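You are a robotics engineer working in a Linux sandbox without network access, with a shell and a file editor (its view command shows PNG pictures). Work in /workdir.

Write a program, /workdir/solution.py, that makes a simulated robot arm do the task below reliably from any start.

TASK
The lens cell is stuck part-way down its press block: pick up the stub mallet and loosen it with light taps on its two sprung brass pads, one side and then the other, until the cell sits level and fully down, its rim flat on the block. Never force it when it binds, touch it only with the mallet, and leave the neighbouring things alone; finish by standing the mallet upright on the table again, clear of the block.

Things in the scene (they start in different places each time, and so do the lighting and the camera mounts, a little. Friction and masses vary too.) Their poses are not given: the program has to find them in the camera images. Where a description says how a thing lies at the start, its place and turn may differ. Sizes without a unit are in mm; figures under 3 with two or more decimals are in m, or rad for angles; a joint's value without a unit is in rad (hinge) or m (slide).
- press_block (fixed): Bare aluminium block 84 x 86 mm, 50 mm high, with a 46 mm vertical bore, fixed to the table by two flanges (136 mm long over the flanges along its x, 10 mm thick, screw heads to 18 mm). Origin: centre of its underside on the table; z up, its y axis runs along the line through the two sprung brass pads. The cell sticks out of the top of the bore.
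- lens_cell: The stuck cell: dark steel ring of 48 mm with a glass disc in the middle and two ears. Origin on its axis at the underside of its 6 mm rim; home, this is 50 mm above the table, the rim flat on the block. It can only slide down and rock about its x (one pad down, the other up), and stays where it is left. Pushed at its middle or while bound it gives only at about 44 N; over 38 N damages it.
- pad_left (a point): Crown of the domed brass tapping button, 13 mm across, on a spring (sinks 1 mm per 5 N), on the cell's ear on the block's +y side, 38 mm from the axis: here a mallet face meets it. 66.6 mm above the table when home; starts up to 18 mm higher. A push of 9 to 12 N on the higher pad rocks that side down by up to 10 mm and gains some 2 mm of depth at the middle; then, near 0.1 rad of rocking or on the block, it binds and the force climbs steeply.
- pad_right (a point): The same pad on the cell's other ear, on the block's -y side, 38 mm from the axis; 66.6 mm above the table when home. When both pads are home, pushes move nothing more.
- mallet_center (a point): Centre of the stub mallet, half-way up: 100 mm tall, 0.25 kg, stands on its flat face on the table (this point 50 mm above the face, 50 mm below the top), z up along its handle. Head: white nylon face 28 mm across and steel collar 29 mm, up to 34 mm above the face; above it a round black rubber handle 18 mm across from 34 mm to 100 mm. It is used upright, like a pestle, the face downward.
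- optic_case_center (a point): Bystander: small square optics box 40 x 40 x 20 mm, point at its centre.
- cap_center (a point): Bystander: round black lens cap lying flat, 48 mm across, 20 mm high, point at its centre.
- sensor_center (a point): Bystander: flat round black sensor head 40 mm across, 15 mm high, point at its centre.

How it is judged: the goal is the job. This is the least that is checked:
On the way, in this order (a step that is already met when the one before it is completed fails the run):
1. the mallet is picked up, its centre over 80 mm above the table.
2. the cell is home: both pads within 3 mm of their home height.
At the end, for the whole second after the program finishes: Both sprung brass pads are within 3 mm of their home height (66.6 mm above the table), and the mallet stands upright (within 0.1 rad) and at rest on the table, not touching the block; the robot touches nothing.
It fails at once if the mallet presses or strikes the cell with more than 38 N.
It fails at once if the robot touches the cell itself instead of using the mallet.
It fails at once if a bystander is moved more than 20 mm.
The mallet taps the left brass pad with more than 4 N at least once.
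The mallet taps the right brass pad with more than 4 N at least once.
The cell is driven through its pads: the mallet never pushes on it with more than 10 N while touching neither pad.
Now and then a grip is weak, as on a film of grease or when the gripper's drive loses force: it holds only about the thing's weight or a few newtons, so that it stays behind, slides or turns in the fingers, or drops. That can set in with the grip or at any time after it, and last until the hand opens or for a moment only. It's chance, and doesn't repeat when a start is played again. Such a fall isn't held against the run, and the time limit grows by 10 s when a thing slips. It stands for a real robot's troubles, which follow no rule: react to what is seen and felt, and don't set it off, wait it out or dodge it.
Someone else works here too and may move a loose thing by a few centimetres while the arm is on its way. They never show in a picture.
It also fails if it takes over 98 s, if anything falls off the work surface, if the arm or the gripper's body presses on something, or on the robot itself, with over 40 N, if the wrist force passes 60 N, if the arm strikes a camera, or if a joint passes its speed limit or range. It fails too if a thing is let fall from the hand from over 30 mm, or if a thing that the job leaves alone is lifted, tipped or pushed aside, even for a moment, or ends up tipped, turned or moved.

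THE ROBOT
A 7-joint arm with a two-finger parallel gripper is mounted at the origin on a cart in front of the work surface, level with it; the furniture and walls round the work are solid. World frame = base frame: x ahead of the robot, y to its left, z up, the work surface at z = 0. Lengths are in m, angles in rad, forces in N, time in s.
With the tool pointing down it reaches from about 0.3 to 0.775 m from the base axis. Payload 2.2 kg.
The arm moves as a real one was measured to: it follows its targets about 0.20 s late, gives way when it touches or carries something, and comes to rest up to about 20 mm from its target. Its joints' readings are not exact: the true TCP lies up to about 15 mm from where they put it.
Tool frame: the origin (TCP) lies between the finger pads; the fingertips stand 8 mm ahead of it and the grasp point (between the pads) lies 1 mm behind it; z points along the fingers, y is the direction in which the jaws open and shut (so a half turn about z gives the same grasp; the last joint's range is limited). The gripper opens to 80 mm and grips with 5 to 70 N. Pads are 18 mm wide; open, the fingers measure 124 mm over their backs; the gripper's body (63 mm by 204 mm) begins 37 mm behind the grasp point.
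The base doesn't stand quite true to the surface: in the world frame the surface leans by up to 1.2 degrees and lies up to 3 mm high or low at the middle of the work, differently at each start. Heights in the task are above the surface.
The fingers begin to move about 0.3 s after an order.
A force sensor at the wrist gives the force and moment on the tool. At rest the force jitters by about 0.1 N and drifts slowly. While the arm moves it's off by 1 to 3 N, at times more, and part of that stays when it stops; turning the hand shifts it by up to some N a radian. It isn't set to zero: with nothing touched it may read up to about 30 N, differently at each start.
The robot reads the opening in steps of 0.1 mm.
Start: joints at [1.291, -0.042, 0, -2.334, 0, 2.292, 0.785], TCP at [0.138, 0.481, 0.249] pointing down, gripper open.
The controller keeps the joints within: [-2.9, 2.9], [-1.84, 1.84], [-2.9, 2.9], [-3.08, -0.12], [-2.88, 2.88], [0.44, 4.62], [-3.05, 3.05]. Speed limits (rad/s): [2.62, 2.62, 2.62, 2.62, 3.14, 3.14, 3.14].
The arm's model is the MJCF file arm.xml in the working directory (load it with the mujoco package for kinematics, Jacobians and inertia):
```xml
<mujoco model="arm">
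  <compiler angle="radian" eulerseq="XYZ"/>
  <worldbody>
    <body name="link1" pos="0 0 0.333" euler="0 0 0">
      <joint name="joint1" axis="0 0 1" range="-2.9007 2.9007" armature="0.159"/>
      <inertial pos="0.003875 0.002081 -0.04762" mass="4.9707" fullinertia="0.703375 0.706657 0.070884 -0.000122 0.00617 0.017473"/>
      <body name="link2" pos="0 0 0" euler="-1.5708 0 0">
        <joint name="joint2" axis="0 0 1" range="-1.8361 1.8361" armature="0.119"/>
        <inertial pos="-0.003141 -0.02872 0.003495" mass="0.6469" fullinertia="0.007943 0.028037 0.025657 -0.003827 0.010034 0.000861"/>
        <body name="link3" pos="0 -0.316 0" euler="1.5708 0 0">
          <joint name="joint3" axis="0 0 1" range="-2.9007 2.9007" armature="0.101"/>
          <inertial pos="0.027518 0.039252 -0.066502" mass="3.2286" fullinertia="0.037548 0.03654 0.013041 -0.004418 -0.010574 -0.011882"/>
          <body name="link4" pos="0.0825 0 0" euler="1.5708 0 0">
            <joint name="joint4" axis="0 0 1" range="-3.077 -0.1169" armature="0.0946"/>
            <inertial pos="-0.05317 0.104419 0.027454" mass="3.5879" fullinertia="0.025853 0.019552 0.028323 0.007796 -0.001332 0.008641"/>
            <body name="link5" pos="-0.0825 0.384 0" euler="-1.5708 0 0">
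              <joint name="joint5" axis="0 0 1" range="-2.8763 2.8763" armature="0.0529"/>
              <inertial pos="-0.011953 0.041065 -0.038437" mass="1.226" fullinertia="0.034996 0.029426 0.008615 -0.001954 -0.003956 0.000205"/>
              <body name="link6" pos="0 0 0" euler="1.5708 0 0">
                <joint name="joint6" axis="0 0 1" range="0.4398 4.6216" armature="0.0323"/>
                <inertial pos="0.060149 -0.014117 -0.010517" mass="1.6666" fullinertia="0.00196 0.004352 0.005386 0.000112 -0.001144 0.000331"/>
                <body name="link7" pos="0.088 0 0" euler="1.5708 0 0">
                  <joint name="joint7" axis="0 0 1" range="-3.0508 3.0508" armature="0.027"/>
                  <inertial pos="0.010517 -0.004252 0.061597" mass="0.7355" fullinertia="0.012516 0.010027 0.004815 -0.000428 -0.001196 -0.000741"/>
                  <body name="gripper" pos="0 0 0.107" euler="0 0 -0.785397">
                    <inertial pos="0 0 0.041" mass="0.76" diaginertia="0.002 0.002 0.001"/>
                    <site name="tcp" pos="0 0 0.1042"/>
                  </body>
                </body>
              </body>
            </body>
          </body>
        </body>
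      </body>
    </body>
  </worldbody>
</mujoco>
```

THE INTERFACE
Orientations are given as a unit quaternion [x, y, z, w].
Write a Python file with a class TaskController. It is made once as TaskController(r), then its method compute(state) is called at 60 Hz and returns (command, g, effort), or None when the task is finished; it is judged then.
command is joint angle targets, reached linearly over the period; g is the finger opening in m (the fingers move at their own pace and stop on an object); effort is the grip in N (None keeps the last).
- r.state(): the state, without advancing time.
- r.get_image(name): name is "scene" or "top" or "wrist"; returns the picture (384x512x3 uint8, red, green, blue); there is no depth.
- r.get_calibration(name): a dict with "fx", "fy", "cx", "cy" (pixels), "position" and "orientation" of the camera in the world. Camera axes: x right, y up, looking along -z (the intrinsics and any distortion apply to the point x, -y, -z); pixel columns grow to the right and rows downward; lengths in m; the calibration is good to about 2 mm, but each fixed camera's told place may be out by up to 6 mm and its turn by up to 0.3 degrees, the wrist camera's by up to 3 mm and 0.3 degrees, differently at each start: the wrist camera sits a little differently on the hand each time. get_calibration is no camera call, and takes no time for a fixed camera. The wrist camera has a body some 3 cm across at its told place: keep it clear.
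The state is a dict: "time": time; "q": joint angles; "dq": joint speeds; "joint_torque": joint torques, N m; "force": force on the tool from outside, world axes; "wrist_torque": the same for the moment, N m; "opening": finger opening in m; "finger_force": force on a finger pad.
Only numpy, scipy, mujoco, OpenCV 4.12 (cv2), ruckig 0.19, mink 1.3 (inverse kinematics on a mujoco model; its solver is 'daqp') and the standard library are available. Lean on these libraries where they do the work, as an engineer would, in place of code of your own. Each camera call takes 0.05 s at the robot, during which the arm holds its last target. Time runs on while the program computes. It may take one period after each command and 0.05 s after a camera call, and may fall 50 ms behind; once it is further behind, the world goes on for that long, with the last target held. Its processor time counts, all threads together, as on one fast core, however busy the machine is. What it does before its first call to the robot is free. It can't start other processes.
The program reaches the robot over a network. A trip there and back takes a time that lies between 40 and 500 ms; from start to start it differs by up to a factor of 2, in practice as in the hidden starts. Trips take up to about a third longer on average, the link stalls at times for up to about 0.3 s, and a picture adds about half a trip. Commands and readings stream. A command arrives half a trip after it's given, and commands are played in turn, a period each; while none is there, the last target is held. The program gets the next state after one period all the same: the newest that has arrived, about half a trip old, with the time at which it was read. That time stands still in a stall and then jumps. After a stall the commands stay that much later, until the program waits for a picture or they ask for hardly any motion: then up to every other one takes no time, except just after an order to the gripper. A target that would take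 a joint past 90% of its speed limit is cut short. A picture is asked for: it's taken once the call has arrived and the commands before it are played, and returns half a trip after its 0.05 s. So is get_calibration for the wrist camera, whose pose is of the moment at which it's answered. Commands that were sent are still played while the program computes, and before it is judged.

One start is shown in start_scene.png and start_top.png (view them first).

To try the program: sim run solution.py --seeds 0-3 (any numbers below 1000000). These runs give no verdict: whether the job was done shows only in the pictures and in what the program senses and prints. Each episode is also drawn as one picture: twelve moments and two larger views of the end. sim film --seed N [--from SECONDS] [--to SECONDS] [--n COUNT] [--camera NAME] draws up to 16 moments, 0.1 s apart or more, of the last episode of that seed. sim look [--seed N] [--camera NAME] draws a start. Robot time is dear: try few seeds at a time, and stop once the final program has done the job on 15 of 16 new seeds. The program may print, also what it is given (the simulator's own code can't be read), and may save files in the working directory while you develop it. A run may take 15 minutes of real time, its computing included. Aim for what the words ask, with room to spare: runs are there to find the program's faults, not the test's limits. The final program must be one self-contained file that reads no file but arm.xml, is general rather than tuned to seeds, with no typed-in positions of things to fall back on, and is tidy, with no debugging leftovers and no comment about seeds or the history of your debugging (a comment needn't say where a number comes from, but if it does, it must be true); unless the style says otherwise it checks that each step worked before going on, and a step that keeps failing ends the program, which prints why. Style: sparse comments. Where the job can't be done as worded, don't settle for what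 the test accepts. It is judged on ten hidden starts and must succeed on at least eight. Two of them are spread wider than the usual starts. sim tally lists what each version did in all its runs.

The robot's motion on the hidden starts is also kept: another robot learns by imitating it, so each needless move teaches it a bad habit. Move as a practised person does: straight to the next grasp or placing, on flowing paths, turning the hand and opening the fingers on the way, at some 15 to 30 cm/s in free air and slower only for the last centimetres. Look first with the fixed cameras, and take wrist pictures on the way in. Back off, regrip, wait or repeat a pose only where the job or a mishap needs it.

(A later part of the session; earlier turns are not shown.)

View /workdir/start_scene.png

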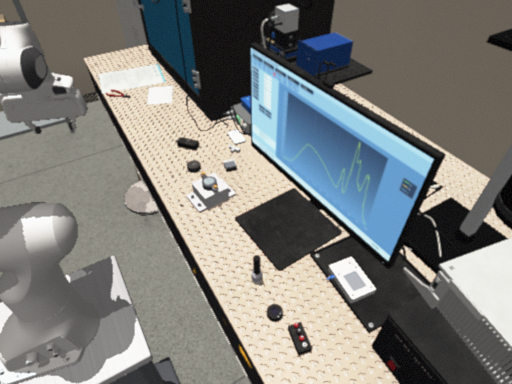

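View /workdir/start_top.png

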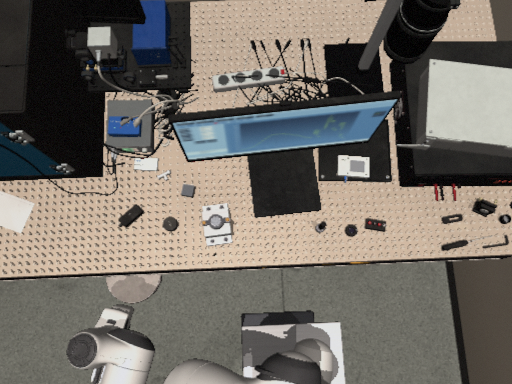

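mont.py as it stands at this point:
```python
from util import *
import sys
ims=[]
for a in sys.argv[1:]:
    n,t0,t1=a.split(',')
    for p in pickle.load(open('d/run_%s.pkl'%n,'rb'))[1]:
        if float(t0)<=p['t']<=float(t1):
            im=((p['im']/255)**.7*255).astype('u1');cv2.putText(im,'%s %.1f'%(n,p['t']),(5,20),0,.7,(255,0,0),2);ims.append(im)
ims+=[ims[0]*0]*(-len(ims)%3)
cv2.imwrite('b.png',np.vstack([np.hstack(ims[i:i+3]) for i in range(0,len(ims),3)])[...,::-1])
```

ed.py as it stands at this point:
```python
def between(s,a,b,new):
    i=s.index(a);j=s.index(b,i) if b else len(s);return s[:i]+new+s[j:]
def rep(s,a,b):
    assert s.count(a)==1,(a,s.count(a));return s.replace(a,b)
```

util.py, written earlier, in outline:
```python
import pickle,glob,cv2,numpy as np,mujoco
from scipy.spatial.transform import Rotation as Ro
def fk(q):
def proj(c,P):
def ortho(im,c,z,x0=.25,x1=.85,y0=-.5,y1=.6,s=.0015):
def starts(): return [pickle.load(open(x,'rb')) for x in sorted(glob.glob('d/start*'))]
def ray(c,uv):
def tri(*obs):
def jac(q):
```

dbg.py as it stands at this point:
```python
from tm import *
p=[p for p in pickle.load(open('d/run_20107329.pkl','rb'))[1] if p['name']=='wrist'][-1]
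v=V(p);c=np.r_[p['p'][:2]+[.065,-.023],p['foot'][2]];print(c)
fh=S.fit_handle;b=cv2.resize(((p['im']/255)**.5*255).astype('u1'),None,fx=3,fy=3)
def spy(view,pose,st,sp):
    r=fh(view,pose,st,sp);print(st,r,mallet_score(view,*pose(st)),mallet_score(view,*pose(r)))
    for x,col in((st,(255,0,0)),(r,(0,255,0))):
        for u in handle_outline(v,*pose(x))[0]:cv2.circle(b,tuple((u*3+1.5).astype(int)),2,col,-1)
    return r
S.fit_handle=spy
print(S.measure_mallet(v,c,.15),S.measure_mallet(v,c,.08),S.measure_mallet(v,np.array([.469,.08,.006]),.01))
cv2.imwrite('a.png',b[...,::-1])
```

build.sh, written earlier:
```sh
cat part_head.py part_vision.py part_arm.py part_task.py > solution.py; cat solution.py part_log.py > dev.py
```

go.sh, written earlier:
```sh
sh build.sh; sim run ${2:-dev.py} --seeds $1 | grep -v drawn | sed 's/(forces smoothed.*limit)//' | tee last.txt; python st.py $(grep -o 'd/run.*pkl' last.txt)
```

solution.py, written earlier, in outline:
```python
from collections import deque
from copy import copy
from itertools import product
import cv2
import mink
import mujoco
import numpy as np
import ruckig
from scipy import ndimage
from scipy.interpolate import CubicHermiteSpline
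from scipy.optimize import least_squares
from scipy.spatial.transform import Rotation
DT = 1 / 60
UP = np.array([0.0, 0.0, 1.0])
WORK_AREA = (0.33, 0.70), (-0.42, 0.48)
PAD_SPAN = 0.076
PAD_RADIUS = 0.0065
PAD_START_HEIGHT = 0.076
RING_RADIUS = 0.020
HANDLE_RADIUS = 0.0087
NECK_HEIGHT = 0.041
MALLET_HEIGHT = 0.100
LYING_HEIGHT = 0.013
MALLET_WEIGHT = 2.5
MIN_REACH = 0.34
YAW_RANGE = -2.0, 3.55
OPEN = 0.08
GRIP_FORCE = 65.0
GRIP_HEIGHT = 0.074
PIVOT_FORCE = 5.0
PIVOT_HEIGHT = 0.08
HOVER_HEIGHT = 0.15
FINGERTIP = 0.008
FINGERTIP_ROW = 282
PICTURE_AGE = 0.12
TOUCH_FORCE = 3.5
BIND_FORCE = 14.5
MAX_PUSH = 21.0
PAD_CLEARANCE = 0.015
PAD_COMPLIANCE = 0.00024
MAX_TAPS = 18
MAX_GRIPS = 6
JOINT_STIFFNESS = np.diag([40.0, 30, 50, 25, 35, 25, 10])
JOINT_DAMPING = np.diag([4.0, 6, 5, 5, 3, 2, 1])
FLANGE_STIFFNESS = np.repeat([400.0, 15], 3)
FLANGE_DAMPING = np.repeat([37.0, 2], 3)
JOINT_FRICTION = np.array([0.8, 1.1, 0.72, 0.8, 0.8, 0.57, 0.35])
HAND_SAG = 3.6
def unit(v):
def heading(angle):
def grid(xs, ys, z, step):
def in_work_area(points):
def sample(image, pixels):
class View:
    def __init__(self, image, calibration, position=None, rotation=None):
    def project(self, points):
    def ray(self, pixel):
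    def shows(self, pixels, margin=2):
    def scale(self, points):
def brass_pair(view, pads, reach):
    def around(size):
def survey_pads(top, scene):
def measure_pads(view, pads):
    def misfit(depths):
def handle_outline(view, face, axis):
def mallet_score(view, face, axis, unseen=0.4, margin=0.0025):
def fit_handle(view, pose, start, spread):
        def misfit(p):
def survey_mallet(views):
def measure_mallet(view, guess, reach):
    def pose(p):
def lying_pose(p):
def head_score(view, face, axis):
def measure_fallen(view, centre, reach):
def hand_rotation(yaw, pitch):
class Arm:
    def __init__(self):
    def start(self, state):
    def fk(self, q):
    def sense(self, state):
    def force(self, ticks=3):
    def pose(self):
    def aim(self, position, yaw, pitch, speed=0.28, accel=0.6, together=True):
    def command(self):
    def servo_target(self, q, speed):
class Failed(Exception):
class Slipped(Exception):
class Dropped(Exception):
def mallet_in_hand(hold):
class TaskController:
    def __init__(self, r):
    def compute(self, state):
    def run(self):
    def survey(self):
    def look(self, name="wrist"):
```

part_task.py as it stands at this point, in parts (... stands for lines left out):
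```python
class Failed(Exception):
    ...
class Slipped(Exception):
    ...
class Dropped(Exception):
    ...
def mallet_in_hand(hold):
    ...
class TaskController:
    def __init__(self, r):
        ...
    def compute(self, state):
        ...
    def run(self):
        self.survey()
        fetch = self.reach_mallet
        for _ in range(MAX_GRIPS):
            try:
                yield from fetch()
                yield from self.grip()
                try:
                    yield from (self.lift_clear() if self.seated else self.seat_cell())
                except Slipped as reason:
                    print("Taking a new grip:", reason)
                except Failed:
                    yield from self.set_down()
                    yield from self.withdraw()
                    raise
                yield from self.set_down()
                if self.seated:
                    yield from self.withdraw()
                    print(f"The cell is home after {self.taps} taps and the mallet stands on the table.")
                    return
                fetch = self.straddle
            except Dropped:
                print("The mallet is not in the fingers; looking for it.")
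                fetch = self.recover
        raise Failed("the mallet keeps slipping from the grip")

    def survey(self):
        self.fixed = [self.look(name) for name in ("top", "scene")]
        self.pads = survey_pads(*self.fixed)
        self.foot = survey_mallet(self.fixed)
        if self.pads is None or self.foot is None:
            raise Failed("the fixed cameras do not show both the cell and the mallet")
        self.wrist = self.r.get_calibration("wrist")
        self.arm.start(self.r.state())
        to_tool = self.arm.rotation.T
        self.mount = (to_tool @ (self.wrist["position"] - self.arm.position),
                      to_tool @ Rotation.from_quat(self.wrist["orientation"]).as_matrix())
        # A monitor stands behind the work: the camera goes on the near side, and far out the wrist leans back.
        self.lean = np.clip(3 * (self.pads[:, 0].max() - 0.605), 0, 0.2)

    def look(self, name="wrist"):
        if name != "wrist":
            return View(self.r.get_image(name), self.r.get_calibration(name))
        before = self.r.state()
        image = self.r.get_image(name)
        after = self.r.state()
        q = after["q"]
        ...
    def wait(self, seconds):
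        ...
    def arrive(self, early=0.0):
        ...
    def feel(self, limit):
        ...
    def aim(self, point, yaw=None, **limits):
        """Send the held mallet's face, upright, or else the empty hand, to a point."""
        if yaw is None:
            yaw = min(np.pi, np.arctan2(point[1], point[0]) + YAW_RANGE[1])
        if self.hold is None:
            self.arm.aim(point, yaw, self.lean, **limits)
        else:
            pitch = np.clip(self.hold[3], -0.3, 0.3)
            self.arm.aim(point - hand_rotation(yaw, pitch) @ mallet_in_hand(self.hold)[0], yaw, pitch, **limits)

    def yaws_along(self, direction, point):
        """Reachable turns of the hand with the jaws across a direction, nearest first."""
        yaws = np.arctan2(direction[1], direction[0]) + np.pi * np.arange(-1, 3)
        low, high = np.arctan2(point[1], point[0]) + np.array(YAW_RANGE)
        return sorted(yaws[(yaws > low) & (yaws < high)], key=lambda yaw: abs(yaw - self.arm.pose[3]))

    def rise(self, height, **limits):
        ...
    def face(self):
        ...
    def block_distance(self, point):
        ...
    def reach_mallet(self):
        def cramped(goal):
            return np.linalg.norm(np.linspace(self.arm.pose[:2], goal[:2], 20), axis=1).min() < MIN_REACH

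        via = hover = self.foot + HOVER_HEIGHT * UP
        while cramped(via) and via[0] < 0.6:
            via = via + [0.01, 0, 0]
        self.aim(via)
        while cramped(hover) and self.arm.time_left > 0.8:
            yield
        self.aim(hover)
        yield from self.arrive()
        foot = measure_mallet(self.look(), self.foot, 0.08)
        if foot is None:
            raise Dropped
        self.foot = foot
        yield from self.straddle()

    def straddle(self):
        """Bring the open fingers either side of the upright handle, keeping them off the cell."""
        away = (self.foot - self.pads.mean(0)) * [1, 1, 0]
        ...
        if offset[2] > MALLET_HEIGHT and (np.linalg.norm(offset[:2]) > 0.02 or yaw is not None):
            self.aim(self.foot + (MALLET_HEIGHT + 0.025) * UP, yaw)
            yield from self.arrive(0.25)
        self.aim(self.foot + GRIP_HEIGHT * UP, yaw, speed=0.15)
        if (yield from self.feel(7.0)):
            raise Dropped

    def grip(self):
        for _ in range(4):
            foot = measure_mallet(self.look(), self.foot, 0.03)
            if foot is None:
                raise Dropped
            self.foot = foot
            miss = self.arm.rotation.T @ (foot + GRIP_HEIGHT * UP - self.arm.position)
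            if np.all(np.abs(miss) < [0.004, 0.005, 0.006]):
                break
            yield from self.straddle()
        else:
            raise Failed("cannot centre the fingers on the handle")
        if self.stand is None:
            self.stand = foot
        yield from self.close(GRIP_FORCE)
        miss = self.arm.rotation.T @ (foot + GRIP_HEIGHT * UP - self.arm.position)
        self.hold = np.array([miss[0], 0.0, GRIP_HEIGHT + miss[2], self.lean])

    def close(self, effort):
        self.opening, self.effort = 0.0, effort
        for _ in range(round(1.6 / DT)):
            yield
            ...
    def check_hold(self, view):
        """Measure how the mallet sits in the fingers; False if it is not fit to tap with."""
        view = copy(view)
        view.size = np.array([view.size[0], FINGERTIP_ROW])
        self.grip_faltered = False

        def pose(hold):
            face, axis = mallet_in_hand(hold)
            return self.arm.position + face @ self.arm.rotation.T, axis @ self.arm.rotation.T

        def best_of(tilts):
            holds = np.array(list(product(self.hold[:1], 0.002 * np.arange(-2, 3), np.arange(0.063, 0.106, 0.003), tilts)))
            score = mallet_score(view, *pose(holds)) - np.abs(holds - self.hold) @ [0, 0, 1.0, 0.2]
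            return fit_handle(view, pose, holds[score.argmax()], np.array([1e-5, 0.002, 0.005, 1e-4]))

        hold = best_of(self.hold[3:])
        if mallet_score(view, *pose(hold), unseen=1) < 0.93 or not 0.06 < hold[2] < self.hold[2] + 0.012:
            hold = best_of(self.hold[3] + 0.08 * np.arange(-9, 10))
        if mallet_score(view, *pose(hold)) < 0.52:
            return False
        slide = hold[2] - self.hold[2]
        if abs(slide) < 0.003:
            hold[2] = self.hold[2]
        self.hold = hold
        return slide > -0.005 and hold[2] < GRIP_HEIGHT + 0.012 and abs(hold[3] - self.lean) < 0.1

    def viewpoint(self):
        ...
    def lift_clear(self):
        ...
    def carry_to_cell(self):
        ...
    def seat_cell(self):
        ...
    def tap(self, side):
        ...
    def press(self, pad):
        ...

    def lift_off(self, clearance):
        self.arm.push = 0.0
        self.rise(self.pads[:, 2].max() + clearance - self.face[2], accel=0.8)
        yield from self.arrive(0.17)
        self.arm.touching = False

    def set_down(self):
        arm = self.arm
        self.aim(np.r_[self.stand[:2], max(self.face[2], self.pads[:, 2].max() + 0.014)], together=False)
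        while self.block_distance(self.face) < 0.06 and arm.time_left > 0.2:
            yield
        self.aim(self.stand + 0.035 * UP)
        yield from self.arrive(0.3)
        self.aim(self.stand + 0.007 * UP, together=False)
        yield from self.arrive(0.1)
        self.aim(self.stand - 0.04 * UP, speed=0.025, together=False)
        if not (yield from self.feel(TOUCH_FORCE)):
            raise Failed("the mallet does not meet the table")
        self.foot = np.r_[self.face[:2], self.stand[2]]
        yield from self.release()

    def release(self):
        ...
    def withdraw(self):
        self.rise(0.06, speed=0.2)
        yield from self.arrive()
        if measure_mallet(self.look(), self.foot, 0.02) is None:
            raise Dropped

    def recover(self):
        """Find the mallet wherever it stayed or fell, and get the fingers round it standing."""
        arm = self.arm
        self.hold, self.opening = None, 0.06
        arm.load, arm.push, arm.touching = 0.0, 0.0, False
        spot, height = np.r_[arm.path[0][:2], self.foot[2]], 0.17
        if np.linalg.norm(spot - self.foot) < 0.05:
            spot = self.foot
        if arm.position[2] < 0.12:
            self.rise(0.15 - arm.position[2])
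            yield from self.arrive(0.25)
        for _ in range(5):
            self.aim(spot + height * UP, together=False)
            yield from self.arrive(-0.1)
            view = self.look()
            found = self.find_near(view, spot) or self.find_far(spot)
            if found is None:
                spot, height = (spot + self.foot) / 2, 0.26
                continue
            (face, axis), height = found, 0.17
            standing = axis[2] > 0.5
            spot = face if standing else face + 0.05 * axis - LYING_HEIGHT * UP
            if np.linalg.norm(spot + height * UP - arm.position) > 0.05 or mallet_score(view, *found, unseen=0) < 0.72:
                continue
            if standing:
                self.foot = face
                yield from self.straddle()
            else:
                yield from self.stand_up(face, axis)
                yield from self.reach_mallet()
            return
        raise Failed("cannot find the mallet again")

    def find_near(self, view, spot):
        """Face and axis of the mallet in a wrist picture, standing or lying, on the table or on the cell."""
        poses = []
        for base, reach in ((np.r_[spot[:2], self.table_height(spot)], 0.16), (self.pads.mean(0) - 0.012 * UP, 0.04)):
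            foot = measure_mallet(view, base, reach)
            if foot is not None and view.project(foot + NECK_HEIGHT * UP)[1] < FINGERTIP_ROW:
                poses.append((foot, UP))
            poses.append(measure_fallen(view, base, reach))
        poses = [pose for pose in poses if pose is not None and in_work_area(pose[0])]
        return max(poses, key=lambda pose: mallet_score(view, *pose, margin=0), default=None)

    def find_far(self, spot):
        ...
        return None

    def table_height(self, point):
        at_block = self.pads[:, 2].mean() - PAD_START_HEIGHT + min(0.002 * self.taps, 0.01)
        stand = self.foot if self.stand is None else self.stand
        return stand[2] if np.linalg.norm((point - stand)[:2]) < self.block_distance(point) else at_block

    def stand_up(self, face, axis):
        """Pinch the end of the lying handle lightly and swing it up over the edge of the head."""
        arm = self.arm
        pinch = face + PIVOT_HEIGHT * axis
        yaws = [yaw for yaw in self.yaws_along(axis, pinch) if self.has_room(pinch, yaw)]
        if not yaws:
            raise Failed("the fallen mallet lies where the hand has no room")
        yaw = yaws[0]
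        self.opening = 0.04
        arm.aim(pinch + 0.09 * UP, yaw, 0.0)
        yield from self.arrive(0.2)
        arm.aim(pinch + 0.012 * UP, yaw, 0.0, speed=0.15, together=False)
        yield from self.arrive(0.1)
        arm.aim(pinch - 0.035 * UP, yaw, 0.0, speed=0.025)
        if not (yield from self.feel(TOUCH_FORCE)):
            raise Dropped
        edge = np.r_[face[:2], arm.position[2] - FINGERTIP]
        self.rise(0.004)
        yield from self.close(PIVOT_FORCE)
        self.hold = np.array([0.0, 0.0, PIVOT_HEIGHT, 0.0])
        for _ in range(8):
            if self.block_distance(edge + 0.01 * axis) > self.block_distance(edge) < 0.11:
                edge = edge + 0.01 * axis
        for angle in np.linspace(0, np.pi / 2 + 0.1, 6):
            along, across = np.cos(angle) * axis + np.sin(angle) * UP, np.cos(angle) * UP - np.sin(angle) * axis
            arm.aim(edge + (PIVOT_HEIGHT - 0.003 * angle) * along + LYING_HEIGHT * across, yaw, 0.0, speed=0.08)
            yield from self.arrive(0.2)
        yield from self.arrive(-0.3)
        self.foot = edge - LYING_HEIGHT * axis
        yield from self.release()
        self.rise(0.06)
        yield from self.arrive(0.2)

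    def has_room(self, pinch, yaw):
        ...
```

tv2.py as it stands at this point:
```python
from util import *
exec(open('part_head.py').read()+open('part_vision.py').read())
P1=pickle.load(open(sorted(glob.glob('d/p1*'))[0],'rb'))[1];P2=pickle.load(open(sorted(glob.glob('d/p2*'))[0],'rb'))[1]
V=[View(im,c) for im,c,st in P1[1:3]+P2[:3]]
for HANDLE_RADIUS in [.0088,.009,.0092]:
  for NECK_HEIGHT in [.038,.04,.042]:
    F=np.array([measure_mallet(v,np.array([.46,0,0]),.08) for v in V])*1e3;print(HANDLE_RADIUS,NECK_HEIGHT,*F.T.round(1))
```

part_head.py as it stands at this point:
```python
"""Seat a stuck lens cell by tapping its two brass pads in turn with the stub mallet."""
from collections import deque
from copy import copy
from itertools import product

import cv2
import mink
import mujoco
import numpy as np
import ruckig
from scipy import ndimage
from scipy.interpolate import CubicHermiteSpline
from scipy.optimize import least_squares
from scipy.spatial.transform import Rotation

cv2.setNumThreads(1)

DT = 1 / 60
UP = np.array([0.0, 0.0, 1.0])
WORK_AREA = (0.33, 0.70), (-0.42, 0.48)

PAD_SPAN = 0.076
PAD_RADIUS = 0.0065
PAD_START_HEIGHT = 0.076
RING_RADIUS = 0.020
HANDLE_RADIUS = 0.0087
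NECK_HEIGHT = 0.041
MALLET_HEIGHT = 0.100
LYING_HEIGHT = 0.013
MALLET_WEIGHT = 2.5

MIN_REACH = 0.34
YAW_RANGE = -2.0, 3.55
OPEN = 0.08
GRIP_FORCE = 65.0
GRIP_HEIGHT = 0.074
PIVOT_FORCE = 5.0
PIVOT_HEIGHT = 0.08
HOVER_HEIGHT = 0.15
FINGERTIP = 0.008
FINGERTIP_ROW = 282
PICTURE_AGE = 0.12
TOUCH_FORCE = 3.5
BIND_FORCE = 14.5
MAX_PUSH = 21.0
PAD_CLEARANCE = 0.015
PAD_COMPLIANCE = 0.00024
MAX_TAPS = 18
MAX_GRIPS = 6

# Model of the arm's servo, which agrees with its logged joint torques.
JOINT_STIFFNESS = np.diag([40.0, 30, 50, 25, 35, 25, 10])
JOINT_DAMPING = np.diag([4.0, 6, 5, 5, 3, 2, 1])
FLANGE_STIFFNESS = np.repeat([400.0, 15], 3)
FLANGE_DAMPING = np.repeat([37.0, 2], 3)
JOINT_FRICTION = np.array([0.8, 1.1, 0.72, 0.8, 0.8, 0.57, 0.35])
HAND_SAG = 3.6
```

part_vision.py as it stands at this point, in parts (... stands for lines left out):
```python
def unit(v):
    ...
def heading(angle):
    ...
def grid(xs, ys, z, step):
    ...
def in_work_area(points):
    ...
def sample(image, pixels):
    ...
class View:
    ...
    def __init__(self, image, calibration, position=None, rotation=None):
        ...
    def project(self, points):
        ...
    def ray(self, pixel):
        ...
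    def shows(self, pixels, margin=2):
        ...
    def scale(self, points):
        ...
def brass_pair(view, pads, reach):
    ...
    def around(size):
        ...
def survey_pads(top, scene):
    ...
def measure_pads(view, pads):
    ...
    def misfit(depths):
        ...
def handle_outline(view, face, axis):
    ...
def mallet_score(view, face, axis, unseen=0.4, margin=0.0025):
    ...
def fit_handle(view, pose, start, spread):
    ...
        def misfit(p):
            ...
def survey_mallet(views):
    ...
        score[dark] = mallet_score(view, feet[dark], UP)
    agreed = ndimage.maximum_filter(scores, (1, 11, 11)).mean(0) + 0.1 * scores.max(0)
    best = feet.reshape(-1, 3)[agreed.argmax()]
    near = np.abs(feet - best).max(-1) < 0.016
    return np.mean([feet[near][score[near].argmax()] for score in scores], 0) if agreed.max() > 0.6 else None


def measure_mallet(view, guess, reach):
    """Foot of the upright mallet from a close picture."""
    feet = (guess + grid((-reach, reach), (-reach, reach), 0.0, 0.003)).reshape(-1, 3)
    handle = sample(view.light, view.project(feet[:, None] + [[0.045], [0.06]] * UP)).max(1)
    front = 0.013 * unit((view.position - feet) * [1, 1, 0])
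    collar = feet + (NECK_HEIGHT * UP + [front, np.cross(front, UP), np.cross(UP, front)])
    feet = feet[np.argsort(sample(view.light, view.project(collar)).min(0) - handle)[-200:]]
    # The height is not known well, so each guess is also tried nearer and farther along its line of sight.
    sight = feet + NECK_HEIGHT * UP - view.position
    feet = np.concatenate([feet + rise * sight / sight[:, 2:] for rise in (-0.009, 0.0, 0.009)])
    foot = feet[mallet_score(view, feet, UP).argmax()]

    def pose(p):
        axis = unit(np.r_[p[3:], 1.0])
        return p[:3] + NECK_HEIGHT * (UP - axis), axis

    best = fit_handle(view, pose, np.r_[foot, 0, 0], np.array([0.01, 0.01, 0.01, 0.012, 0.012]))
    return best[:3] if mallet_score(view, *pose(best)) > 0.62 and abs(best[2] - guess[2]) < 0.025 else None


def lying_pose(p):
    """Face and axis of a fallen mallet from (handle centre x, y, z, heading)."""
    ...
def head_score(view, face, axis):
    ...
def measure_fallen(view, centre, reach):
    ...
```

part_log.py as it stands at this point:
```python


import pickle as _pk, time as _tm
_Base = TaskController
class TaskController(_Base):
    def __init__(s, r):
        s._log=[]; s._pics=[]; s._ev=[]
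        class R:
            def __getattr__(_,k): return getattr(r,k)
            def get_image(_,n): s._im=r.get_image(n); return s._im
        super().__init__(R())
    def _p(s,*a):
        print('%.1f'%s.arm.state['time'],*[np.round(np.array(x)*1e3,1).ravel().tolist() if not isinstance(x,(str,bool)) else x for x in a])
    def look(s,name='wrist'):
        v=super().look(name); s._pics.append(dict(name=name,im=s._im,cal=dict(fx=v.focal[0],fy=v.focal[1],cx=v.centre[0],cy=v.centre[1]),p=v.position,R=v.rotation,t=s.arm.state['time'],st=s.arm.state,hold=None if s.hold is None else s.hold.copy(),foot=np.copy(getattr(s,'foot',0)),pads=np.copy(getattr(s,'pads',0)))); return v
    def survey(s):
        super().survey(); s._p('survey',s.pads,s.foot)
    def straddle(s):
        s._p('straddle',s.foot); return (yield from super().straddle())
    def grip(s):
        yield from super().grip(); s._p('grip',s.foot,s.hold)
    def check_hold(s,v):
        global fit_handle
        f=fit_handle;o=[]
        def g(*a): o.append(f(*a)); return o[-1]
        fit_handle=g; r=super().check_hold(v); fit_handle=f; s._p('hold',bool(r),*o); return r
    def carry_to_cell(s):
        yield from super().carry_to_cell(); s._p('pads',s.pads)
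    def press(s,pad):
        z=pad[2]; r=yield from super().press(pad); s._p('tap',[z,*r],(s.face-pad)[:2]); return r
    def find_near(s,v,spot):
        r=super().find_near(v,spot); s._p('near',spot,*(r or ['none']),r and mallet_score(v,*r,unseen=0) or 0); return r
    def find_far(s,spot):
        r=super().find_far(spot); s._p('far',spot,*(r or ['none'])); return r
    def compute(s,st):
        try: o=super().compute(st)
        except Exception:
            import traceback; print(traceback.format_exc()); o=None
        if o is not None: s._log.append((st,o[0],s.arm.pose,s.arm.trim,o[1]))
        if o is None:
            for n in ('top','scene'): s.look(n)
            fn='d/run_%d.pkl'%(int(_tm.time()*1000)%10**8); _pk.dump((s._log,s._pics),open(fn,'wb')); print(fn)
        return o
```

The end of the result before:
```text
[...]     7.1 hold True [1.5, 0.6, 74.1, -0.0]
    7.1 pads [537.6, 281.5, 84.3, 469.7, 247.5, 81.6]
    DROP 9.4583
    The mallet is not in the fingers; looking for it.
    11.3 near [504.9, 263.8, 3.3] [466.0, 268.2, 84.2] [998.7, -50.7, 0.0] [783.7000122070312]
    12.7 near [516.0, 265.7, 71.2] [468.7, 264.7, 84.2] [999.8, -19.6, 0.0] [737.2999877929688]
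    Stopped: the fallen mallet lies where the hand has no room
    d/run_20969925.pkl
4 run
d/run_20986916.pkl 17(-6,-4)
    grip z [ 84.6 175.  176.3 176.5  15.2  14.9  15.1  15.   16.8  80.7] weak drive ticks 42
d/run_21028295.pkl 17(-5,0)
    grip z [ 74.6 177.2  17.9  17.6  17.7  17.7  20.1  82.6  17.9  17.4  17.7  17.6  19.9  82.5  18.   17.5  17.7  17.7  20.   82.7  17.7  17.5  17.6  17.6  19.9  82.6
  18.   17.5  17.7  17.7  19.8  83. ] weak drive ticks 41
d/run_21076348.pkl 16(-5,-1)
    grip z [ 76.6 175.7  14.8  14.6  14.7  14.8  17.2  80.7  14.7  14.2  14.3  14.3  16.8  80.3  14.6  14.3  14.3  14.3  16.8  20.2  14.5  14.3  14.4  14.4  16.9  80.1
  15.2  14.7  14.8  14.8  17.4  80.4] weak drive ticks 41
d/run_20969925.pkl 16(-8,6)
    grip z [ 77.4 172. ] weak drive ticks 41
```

```bash
cd /workdir; sim film --seed 17 --from 19.5 --to 23.0 --n 8 --camera wrist; python mont.py 20969925,11,13 20986916,23,29
```

View /workdir/pics/part_4_17.png

View /workdir/b.png

```text
picture: /workdir/pics/part_4_17.png
```

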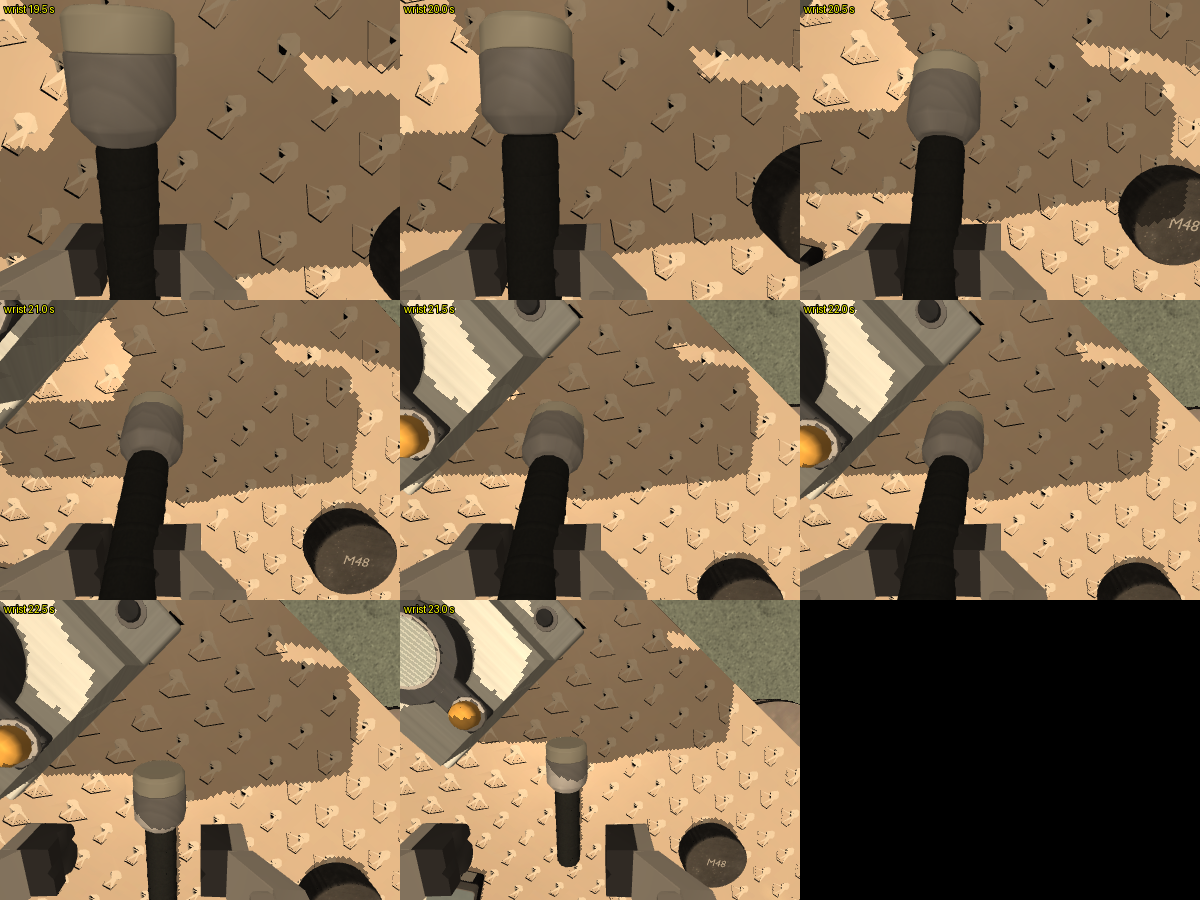

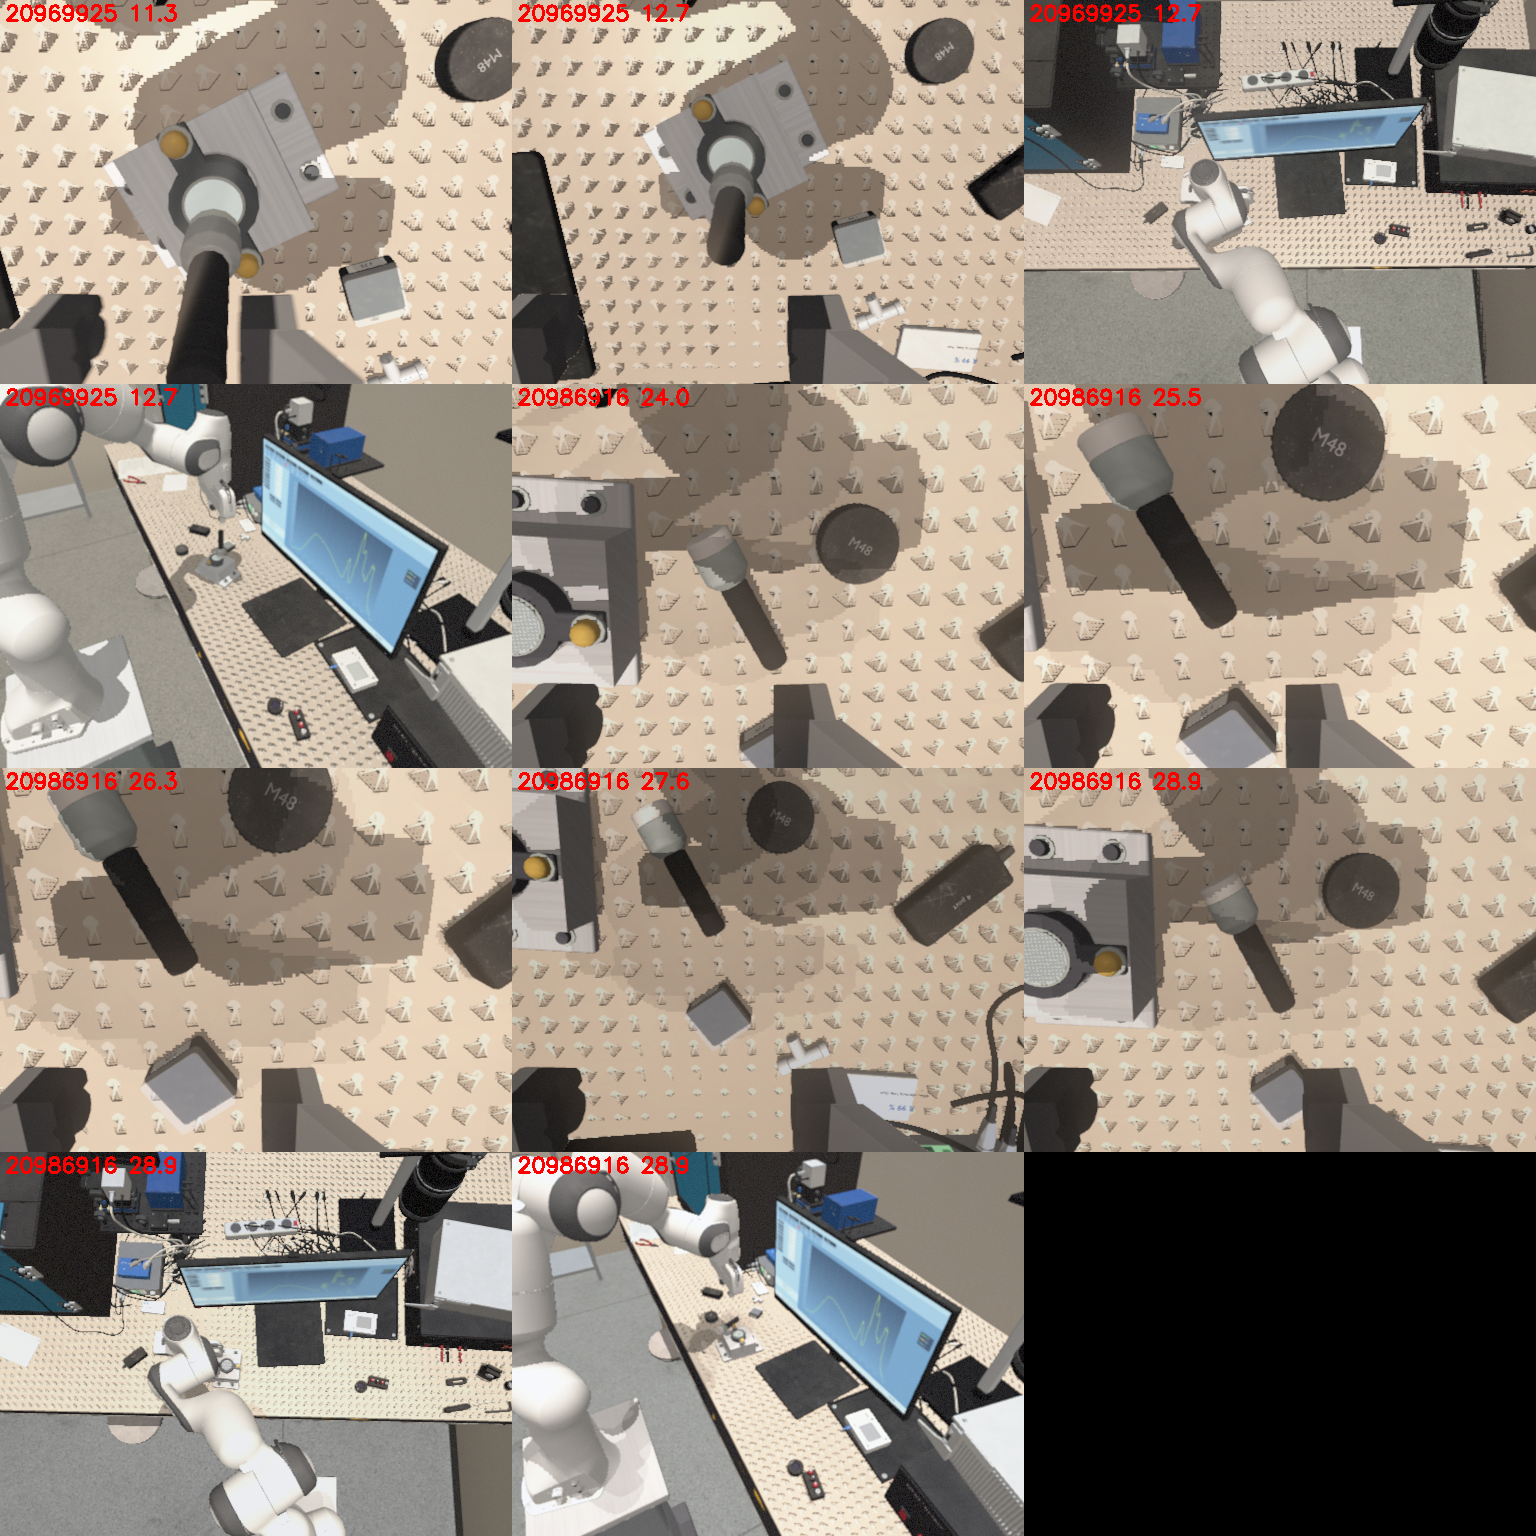

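```bash
cd /workdir; python - <<'E'
from ed import *
s=open('part_task.py').read()
s=between(s,"        # A monitor stands","    def look","\n")
s=between(s,"        if yaw is None:","    def yaws_along",'''        # A monitor stands behind the work: the camera goes on the near side, and far out the wrist leans back.
        if yaw is None:
            yaw = min(np.pi, np.arctan2(point[1], point[0]) + YAW_RANGE[1])
        pitch = np.clip(3 * (point[0] - 0.62), 0, 0.1)
        if self.hold is not None:
            pitch += np.clip(self.hold[3], -0.3, 0.2)
            point = point - hand_rotation(yaw, pitch) @ mallet_in_hand(self.hold)[0]
        self.arm.aim(point, yaw, pitch, **limits)

''')
s=rep(s,"GRIP_HEIGHT + miss[2], self.lean])","GRIP_HEIGHT + miss[2], self.arm.pose[4]])")
s=rep(s,"abs(hold[3] - self.lean) < 0.1","abs(hold[3]) < 0.11")
s=between(s,"        spot, height = np.r_[arm.path","        for _ in range(5)",'''        spot, height = np.r_[arm.path[0][:2], self.foot[2]], 0.21
        if np.linalg.norm(spot - self.foot) < 0.05:
            spot, height = self.foot, 0.16
        if arm.position[2] < spot[2] + height - 0.04:
            self.rise(spot[2] + height - arm.position[2])
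            yield from self.arrive(0.25)
''')
s=between(s,"        poses = []\n","        poses = [pose for",'''        table = np.r_[spot[:2], self.table_height(spot)]
        poses = [measure_fallen(view, table, 0.16)]
        for foot in (measure_mallet(view, table, 0.16), measure_mallet(view, self.pads.mean(0) - 0.012 * UP, 0.05, 0.1)):
            if foot is not None and view.project(foot + NECK_HEIGHT * UP)[1] < FINGERTIP_ROW:
                poses.append((foot, UP))
''')
s=rep(s,"standing or lying, on the table or on the cell","lying on the table, or standing there or on the cell")
s=between(s,"    def stand_up",None,'''    def raise_fallen(self, face, axis):
        """Pinch the end of the lying handle lightly and lift it, so that the head swings underneath."""
        arm = self.arm
        pinch = face + PIVOT_HEIGHT * axis
        yaws = [yaw + skew for skew in (0, 0.2, -0.2, 0.4, -0.4) for yaw in self.yaws_along(axis, pinch)]
        yaw = next((yaw for yaw in yaws if self.has_room(pinch, yaw)), None)
        if yaw is None:
            raise Failed("the fallen mallet lies where the hand has no room")
        self.opening = 0.042
        arm.aim(pinch + 0.09 * UP, yaw, 0.0)
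        yield from self.arrive(0.2)
        arm.aim(pinch + 0.012 * UP, yaw, 0.0, speed=0.15, together=False)
        yield from self.arrive(0.1)
        arm.aim(pinch - 0.035 * UP, yaw, 0.0, speed=0.025)
        if not (yield from self.feel(TOUCH_FORCE)):
            raise Dropped
        self.rise(0.005)
        yield from self.arrive()
        yield from self.close(PIVOT_FORCE)
        self.hold, arm.load = np.array([0.0, 0.0, PIVOT_HEIGHT, 0.0]), MALLET_WEIGHT
        # Friction stops the swing short of plumb, so the hand leans as much to line up with the handle.
        lean = np.sign(heading(yaw) @ axis) * np.clip((0.62 - face[0]) / max(0.3 * axis[0], 0.01), 0, 0.25)
        arm.aim(face + PIVOT_HEIGHT * unit(axis + UP), yaw, 0.0, speed=0.1)
        yield from self.arrive(0.25)
        arm.aim(face + 0.025 * axis + 0.175 * UP, yaw, lean, speed=0.12)
        yield from self.arrive()
        self.effort = GRIP_FORCE
        arm.aim(arm.pose[:3], yaw, 0.0)
        yield from self.arrive()

    def has_room(self, pinch, yaw):
        """Whether the gripper's body, down at the table, clears the block and the monitor."""
        body = [(x, y, 0) for x in (-0.03, 0, 0.03) for y in np.linspace(-0.102, 0.102, 21)]
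        body = pinch + np.array(body) @ hand_rotation(yaw, 0.0).T
        camera = pinch + hand_rotation(yaw, 0.0) @ self.mount[0]
        along = unit((self.pads[0] - self.pads[1]) * [1, 1, 0])
        gaps = np.abs((body - self.pads.mean(0)) @ np.c_[along, np.cross(along, UP)]).max(1) - BLOCK_HALF_WIDTH
        return gaps.min() > 0.006 and self.block_distance(camera) > 0.07 and max(*body[:, 0], camera[0]) < 0.67
''')
s=rep(s,'''                yield from self.straddle()
            else:
                yield from self.stand_up(face, axis)
                yield from self.reach_mallet()
''','''            else:
                yield from self.raise_fallen(face, axis)
                yield from self.set_down(0.025)
            yield from self.straddle()
''')
s=rep(s,"    def set_down(self):\n",'    def set_down(self, slow_from=0.007):\n')
s=rep(s,"self.stand + 0.007 * UP","self.stand + slow_from * UP")
s=rep(s,'''                yield from self.set_down()
                if self.seated:''','''                yield from self.set_down(0.007 if self.seated else 0.014)
                if self.seated:''')
s=rep(s,"                    yield from self.set_down()\n","                    yield from self.set_down(0.014)\n")
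s=rep(s,"slow_from=0.007","slow_from")
s=rep(s,'''        while self.block_distance(self.face) < 0.06 and arm.time_left > 0.2:
''','''        while self.block_distance(np.linspace(self.face, self.stand, 20)).min() < 0.06 and arm.time_left > 0.2:
''')
open('part_task.py','w').write(s)
s=open('part_head.py').read()
s=rep(s,"FINGERTIP = 0.008\n","")
s=rep(s,"PAD_SPAN","BLOCK_HALF_WIDTH = 0.043\nPAD_SPAN")
open('part_head.py','w').write(s)
s=open('part_vision.py').read()
s=rep(s,"def measure_mallet(view, guess, reach):","def measure_mallet(view, guess, reach, lean=0.012):")
s=rep(s,"0.01, 0.012, 0.012]","0.01, lean, lean]")
s=rep(s,"    return best[:3] if mallet_score(view, *pose(best)) > 0.62 and abs(best[2] - guess[2]) < 0.025 else None",
"    return pose(best) if mallet_score(view, *pose(best)) > 0.62 and abs(best[2] - guess[2]) < 0.025 else None")
s=rep(s,'"""Foot of the upright mallet from a close picture."""','"""Face and axis of the standing mallet from a close picture."""')
open('part_vision.py','w').write(s)
s=open('part_task.py').read()
s=rep(s,'''        foot = measure_mallet(self.look(), self.foot, 0.08)
        if foot is None:
            raise Dropped
        self.foot = foot
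        yield from self.straddle()
''','''        self.locate_mallet(0.08)
        yield from self.straddle()

    def locate_mallet(self, reach):
        pose = measure_mallet(self.look(), self.foot, reach)
        if pose is None:
            raise Dropped
        self.foot = pose[0] + NECK_HEIGHT * (pose[1] - UP)
''')
s=between(s,"    def grip(","    def close",'''    def grip(self):
        def miss():
            return self.arm.rotation.T @ (self.foot + GRIP_HEIGHT * UP - self.arm.position)

        for _ in range(4):
            self.locate_mallet(0.04)
            if np.all(np.abs(miss()) < [0.004, 0.006, 0.006]):
                break
            yield from self.straddle()
        else:
            raise Failed("cannot centre the fingers on the handle")
        if self.stand is None:
            self.stand = self.foot
        yield from self.close(GRIP_FORCE)
        self.hold = np.array([miss()[0], 0.0, GRIP_HEIGHT + miss()[2], self.arm.pose[4]])

''')
s=rep(s,'''        if measure_mallet(self.look(), self.foot, 0.02) is None:
            raise Dropped
''','''        self.locate_mallet(0.03)
''')
s=between(s,"        poses = [measure_fallen","        return max(poses",'''        poses = (measure_fallen(view, table, 0.16), measure_mallet(view, table, 0.16),
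                 measure_mallet(view, self.pads.mean(0) - 0.012 * UP, 0.05, lean=0.1))
        poses = [(face, axis) for face, axis in filter(None, poses)
                 if in_work_area(face) and view.project(face + NECK_HEIGHT * axis)[1] < FINGERTIP_ROW]
''')
open('part_task.py','w').write(s)
E
sh build.sh; cat > dbg.py <<'E'
from util import *
from solution import *
def V(p): return View(p['im'],p['cal'],p['p'],p['R'])
c=TaskController(None)
for n,a,b in [(20969925,11,13),(20515371,13,21),(20986916,12,29),(20107329,7,10)]:
  for p in pickle.load(open('d/run_%d.pkl'%n,'rb'))[1]:
    if p['name']=='wrist' and a<p['t']<b:
        c.pads=p['pads'];c.foot=p['foot']*[1,1,0];v=V(p);r=c.find_near(v,p['p']+[.065,-.023,0]);print(n,p['t'],r,r and mallet_score(v,*r,unseen=0))
E
python dbg.py; sh go.sh 16-19 drop1.py | grep -v ' tap '
```

```text
20969925 11.3333 (array([0.5191, 0.2644, 0.0708]), array([0.0461, 0.0545, 0.9974])) 0.8661765
20969925 12.675 (array([0.5202, 0.2636, 0.0753]), array([0.053 , 0.0507, 0.9973])) 1.0
20515371 13.2333 None None
20515371 14.775 None None
20515371 18.325 None None
20515371 20.1 None None
20986916 12.8167 (array([0.526 , 0.3224, 0.0071]), array([ 0.0352, -0.1399,  0.9895])) 0.690847
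20986916 15.1 (array([0.4978, 0.3041, 0.0201]), array([0.874, 0.486, 0.   ])) 1.0
20986916 23.9917 (array([0.4741, 0.286 , 0.013 ]), array([0.8912, 0.4537, 0.    ])) 1.0
20986916 25.525 (array([0.4674, 0.2821, 0.013 ]), array([0.8935, 0.4491, 0.    ])) 0.8582761
20986916 26.325 (array([0.4682, 0.281 , 0.013 ]), array([0.8921, 0.4518, 0.    ])) 0.8653414
20986916 27.6 (array([0.4702, 0.279 , 0.013 ]), array([0.8946, 0.4469, 0.    ])) 0.8583679
20986916 28.9333 (array([0.4723, 0.2848, 0.013 ]), array([0.8973, 0.4413, 0.    ])) 1.0
20107329 7.6 (array([0.4676, 0.081 , 0.0127]), array([0.0271, 0.0061, 0.9996])) 0.7897059
20107329 9.575 (array([0.466 , 0.0779, 0.0075]), array([-0.0041,  0.0289,  0.9996])) 0.87453616
seed 16: ran (48.28 s, 2.14 s of it while the program computed)
  peaks : {'wrist_N': 14.09, 'joint_speed': 0.5}; upsets: ['mallet was moved 20 mm at 2.6 s']
  printed:
    0.6 survey [496.5, 235.2, 81.1, 490.5, 160.0, 85.7] [414.0, -88.5, 0.0]
    3.7 straddle [441.4, -94.7, 11.4]
    6.1 grip [441.3, -93.7, 10.7] [0.3, 0.0, 74.0, 0.0]
    8.2 hold True [0.3, 0.6, 74.0, -0.0]
    8.2 pads [505.9, 234.6, 82.5, 500.7, 158.9, 87.0]
    DROP 10.8333
    The mallet is not in the fingers; looking for it.
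    13.3 near [503.7, 198.9, 10.7] none [0.0]
    13.3 far [503.7, 198.9, 10.7] [486.9, 450.8, 13.0] [984.7, 174.4, 0.0]
    15.9 near [536.1, 459.5, -0.0] [503.8, 449.2, 22.2] [976.8, 214.3, 0.0] [983.5]
    The mallet is not in the fingers; looking for it.
    21.4 near [581.9, 466.3, 10.7] [503.8, 446.5, 22.2] [979.9, 199.4, 0.0] [987.4000244140625]
    22.6 near [552.8, 456.5, 9.2] [503.4, 448.4, 22.2] [977.7, 209.9, 0.0] [982.0]
    The mallet is not in the fingers; looking for it.
    28.0 near [581.6, 465.2, 10.7] [504.4, 446.1, 22.2] [977.8, 209.3, 0.0] [990.7999877929688]
    29.2 near [553.3, 456.6, 9.2] [503.5, 448.4, 22.2] [977.4, 211.4, 0.0] [981.5]
    The mallet is not in the fingers; looking for it.
    34.6 near [581.7, 465.2, 10.7] [503.7, 446.5, 22.2] [979.9, 199.6, 0.0] [985.5999755859375]
    35.9 near [552.7, 456.5, 9.2] [502.9, 448.2, 22.2] [977.1, 213.0, 0.0] [980.0]
    The mallet is not in the fingers; looking for it.
    41.9 near [581.0, 465.2, 10.7] [504.0, 446.0, 22.2] [977.6, 210.3, 0.0] [989.0]
    43.0 near [552.9, 456.6, 9.2] [503.3, 448.5, 22.2] [977.9, 208.9, 0.0] [979.7999877929688]
    The mallet is not in the fingers; looking for it.
    Stopped: the mallet keeps slipping from the grip
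    d/run_21300163.pkl
seed 17: ran (61.72 s, 0.8 s of it while the program computed)
  peaks : {'wrist_N': 17.74, 'joint_speed': 0.53}
  printed:
    0.6 survey [445.6, 236.2, 78.6, 436.6, 160.4, 77.9] [411.0, -151.5, 0.0]
    3.8 straddle [417.9, -157.8, 1.2]
    5.9 grip [417.5, -155.9, 1.5] [0.6, 0.0, 72.9, -0.0]
    8.4 hold True [0.6, 0.8, 72.9, -0.0]
    8.4 pads [452.2, 228.2, 86.3, 443.9, 152.7, 85.6]
    DROP 10.975
    The mallet is not in the fingers; looking for it.
    12.9 near [448.5, 186.8, 1.5] [523.2, 256.0, 22.8] [248.2, 968.7, 0.0] [964.4000244140625]
    14.3 near [535.6, 304.5, 9.8] none [0.0]
    14.3 far [535.6, 304.5, 9.8] [519.0, 288.0, 0.0] [0.0, 0.0, 1000.0]
    15.7 near [519.0, 288.0, 0.0] [526.0, 252.9, 22.8] [243.3, 969.9, 0.0] [997.5]
    28.1 straddle [417.5, -156.5, 1.5]
    28.6 straddle [423.8, -153.6, 6.6]
    29.2 straddle [433.9, -159.1, -1.1]
    29.8 straddle [428.2, -155.0, 4.5]
    31.2 grip [431.5, -156.9, 0.1] [-3.2, 0.0, 77.9, -0.0]
    33.4 hold True [-3.2, 0.1, 77.9, -0.0]
    33.4 pads [453.1, 229.2, 81.1, 447.5, 153.9, 73.1]
    39.0 hold True [-3.2, 0.1, 77.9, -0.0]
    The cell is home after 9 taps and the mallet stands on the table.
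    d/run_21315966.pkl
seed 18: ran (57.58 s, 0.64 s of it while the program computed)
  peaks : {'wrist_N': 16.14, 'joint_speed': 0.51}; upsets: ['mallet was moved 35 mm at 3.1 s']
  printed:
    0.7 survey [493.3, 247.6, 69.2, 456.2, 181.4, 66.0] [447.0, -46.5, 0.0]
    3.9 straddle [484.3, -31.5, 3.6]
    6.4 grip [482.9, -30.4, 7.5] [1.5, 0.0, 69.5, 0.0]
    8.4 hold True [1.5, 1.7, 69.5, -0.0]
    8.4 pads [496.4, 238.0, 85.2, 460.8, 170.9, 82.0]
    DROP 10.7917
    The mallet is not in the fingers; looking for it.
    13.4 near [485.4, 216.4, 7.5] [464.4, 401.7, 23.1] [195.3, -980.7, 0.0] [997.5]
    15.0 near [474.2, 352.7, 10.1] [467.1, 407.4, 23.1] [197.5, -980.3, 0.0] [1000.0]
    26.9 straddle [483.5, -30.8, 7.5]
    27.6 straddle [490.9, -28.3, 6.3]
    29.1 grip [490.9, -28.5, 6.9] [0.7, 0.0, 73.5, 0.0]
    31.0 hold True [0.7, 1.5, 73.5, -0.0]
    31.0 pads [496.4, 236.8, 83.6, 461.0, 169.8, 77.5]
    The cell is home after 9 taps and the mallet stands on the table.
    d/run_21310226.pkl
seed 19: ran (22.98 s, 0.4 s of it while the program computed)
  peaks : {'wrist_N': 13.18, 'joint_speed': 0.55}
  printed:
    0.5 survey [530.7, 297.0, 67.6, 462.2, 263.8, 65.0] [430.5, 70.5, 0.0]
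    3.0 straddle [441.3, 67.8, 3.3]
    5.2 grip [440.1, 69.5, 3.3] [1.6, 0.0, 74.2, 0.0]
    7.0 hold True [1.6, 0.6, 74.2, -0.0]
    7.0 pads [537.5, 281.3, 84.3, 469.6, 247.3, 81.6]
    DROP 9.4083
    The mallet is not in the fingers; looking for it.
    11.8 near [504.9, 263.6, 3.3] [521.5, 266.6, 70.8] [78.9, 49.8, 995.6] [1000.0]
    11.8 straddle [521.5, 266.6, 70.8]
    13.7 grip [524.3, 271.5, 70.1] [-1.8, 0.0, 73.8, -0.0]
    15.1 hold True [-1.8, 0.2, 73.8, -0.0]
    15.8 hold True [-1.8, 0.2, 73.8, -0.0]
    16.6 hold True [-1.8, 0.2, 73.8, -0.0]
    Stopped: the wrist camera does not show both pads
    d/run_21266397.pkl
4 run
d/run_21300163.pkl 17(-7,-4)
    grip z [ 84.8 175.  176.1 176.5  38.1  36.2  36.5  35.7  37.5  36.4  36.6  36.1  37.4  36.4  36.6  36.1  36.9  36.2  37.1  37.1  37.6  36.4  36.6  36.1] weak drive ticks 41
d/run_21315966.pkl 16(1,0) 17(0,2) 15(0,-6) 17(0,5) 17(-3,3) 18(-2,2) 19(-4,-6) 19(-2,1) 20(-5,-3)
    grip z [ 74.4 178.1  18.9  18.5  18.5  18.5  21.5  77.6  78.   77.9] weak drive ticks 92
d/run_21310226.pkl 18(-10,0) 16(-8,5) 16(-11,3) 16(-6,10) 16(-11,5) 17(-9,5) 17(-12,4) 17(-7,4) 19(-11,7)
    grip z [ 77.  171.8  15.1  15.   15.1  15.   18.2  91.4  80.4  80.3] weak drive ticks 92
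d/run_21266397.pkl 16(-8,8)
    grip z [ 77.5 172.  144.   74.1] weak drive ticks 43
```

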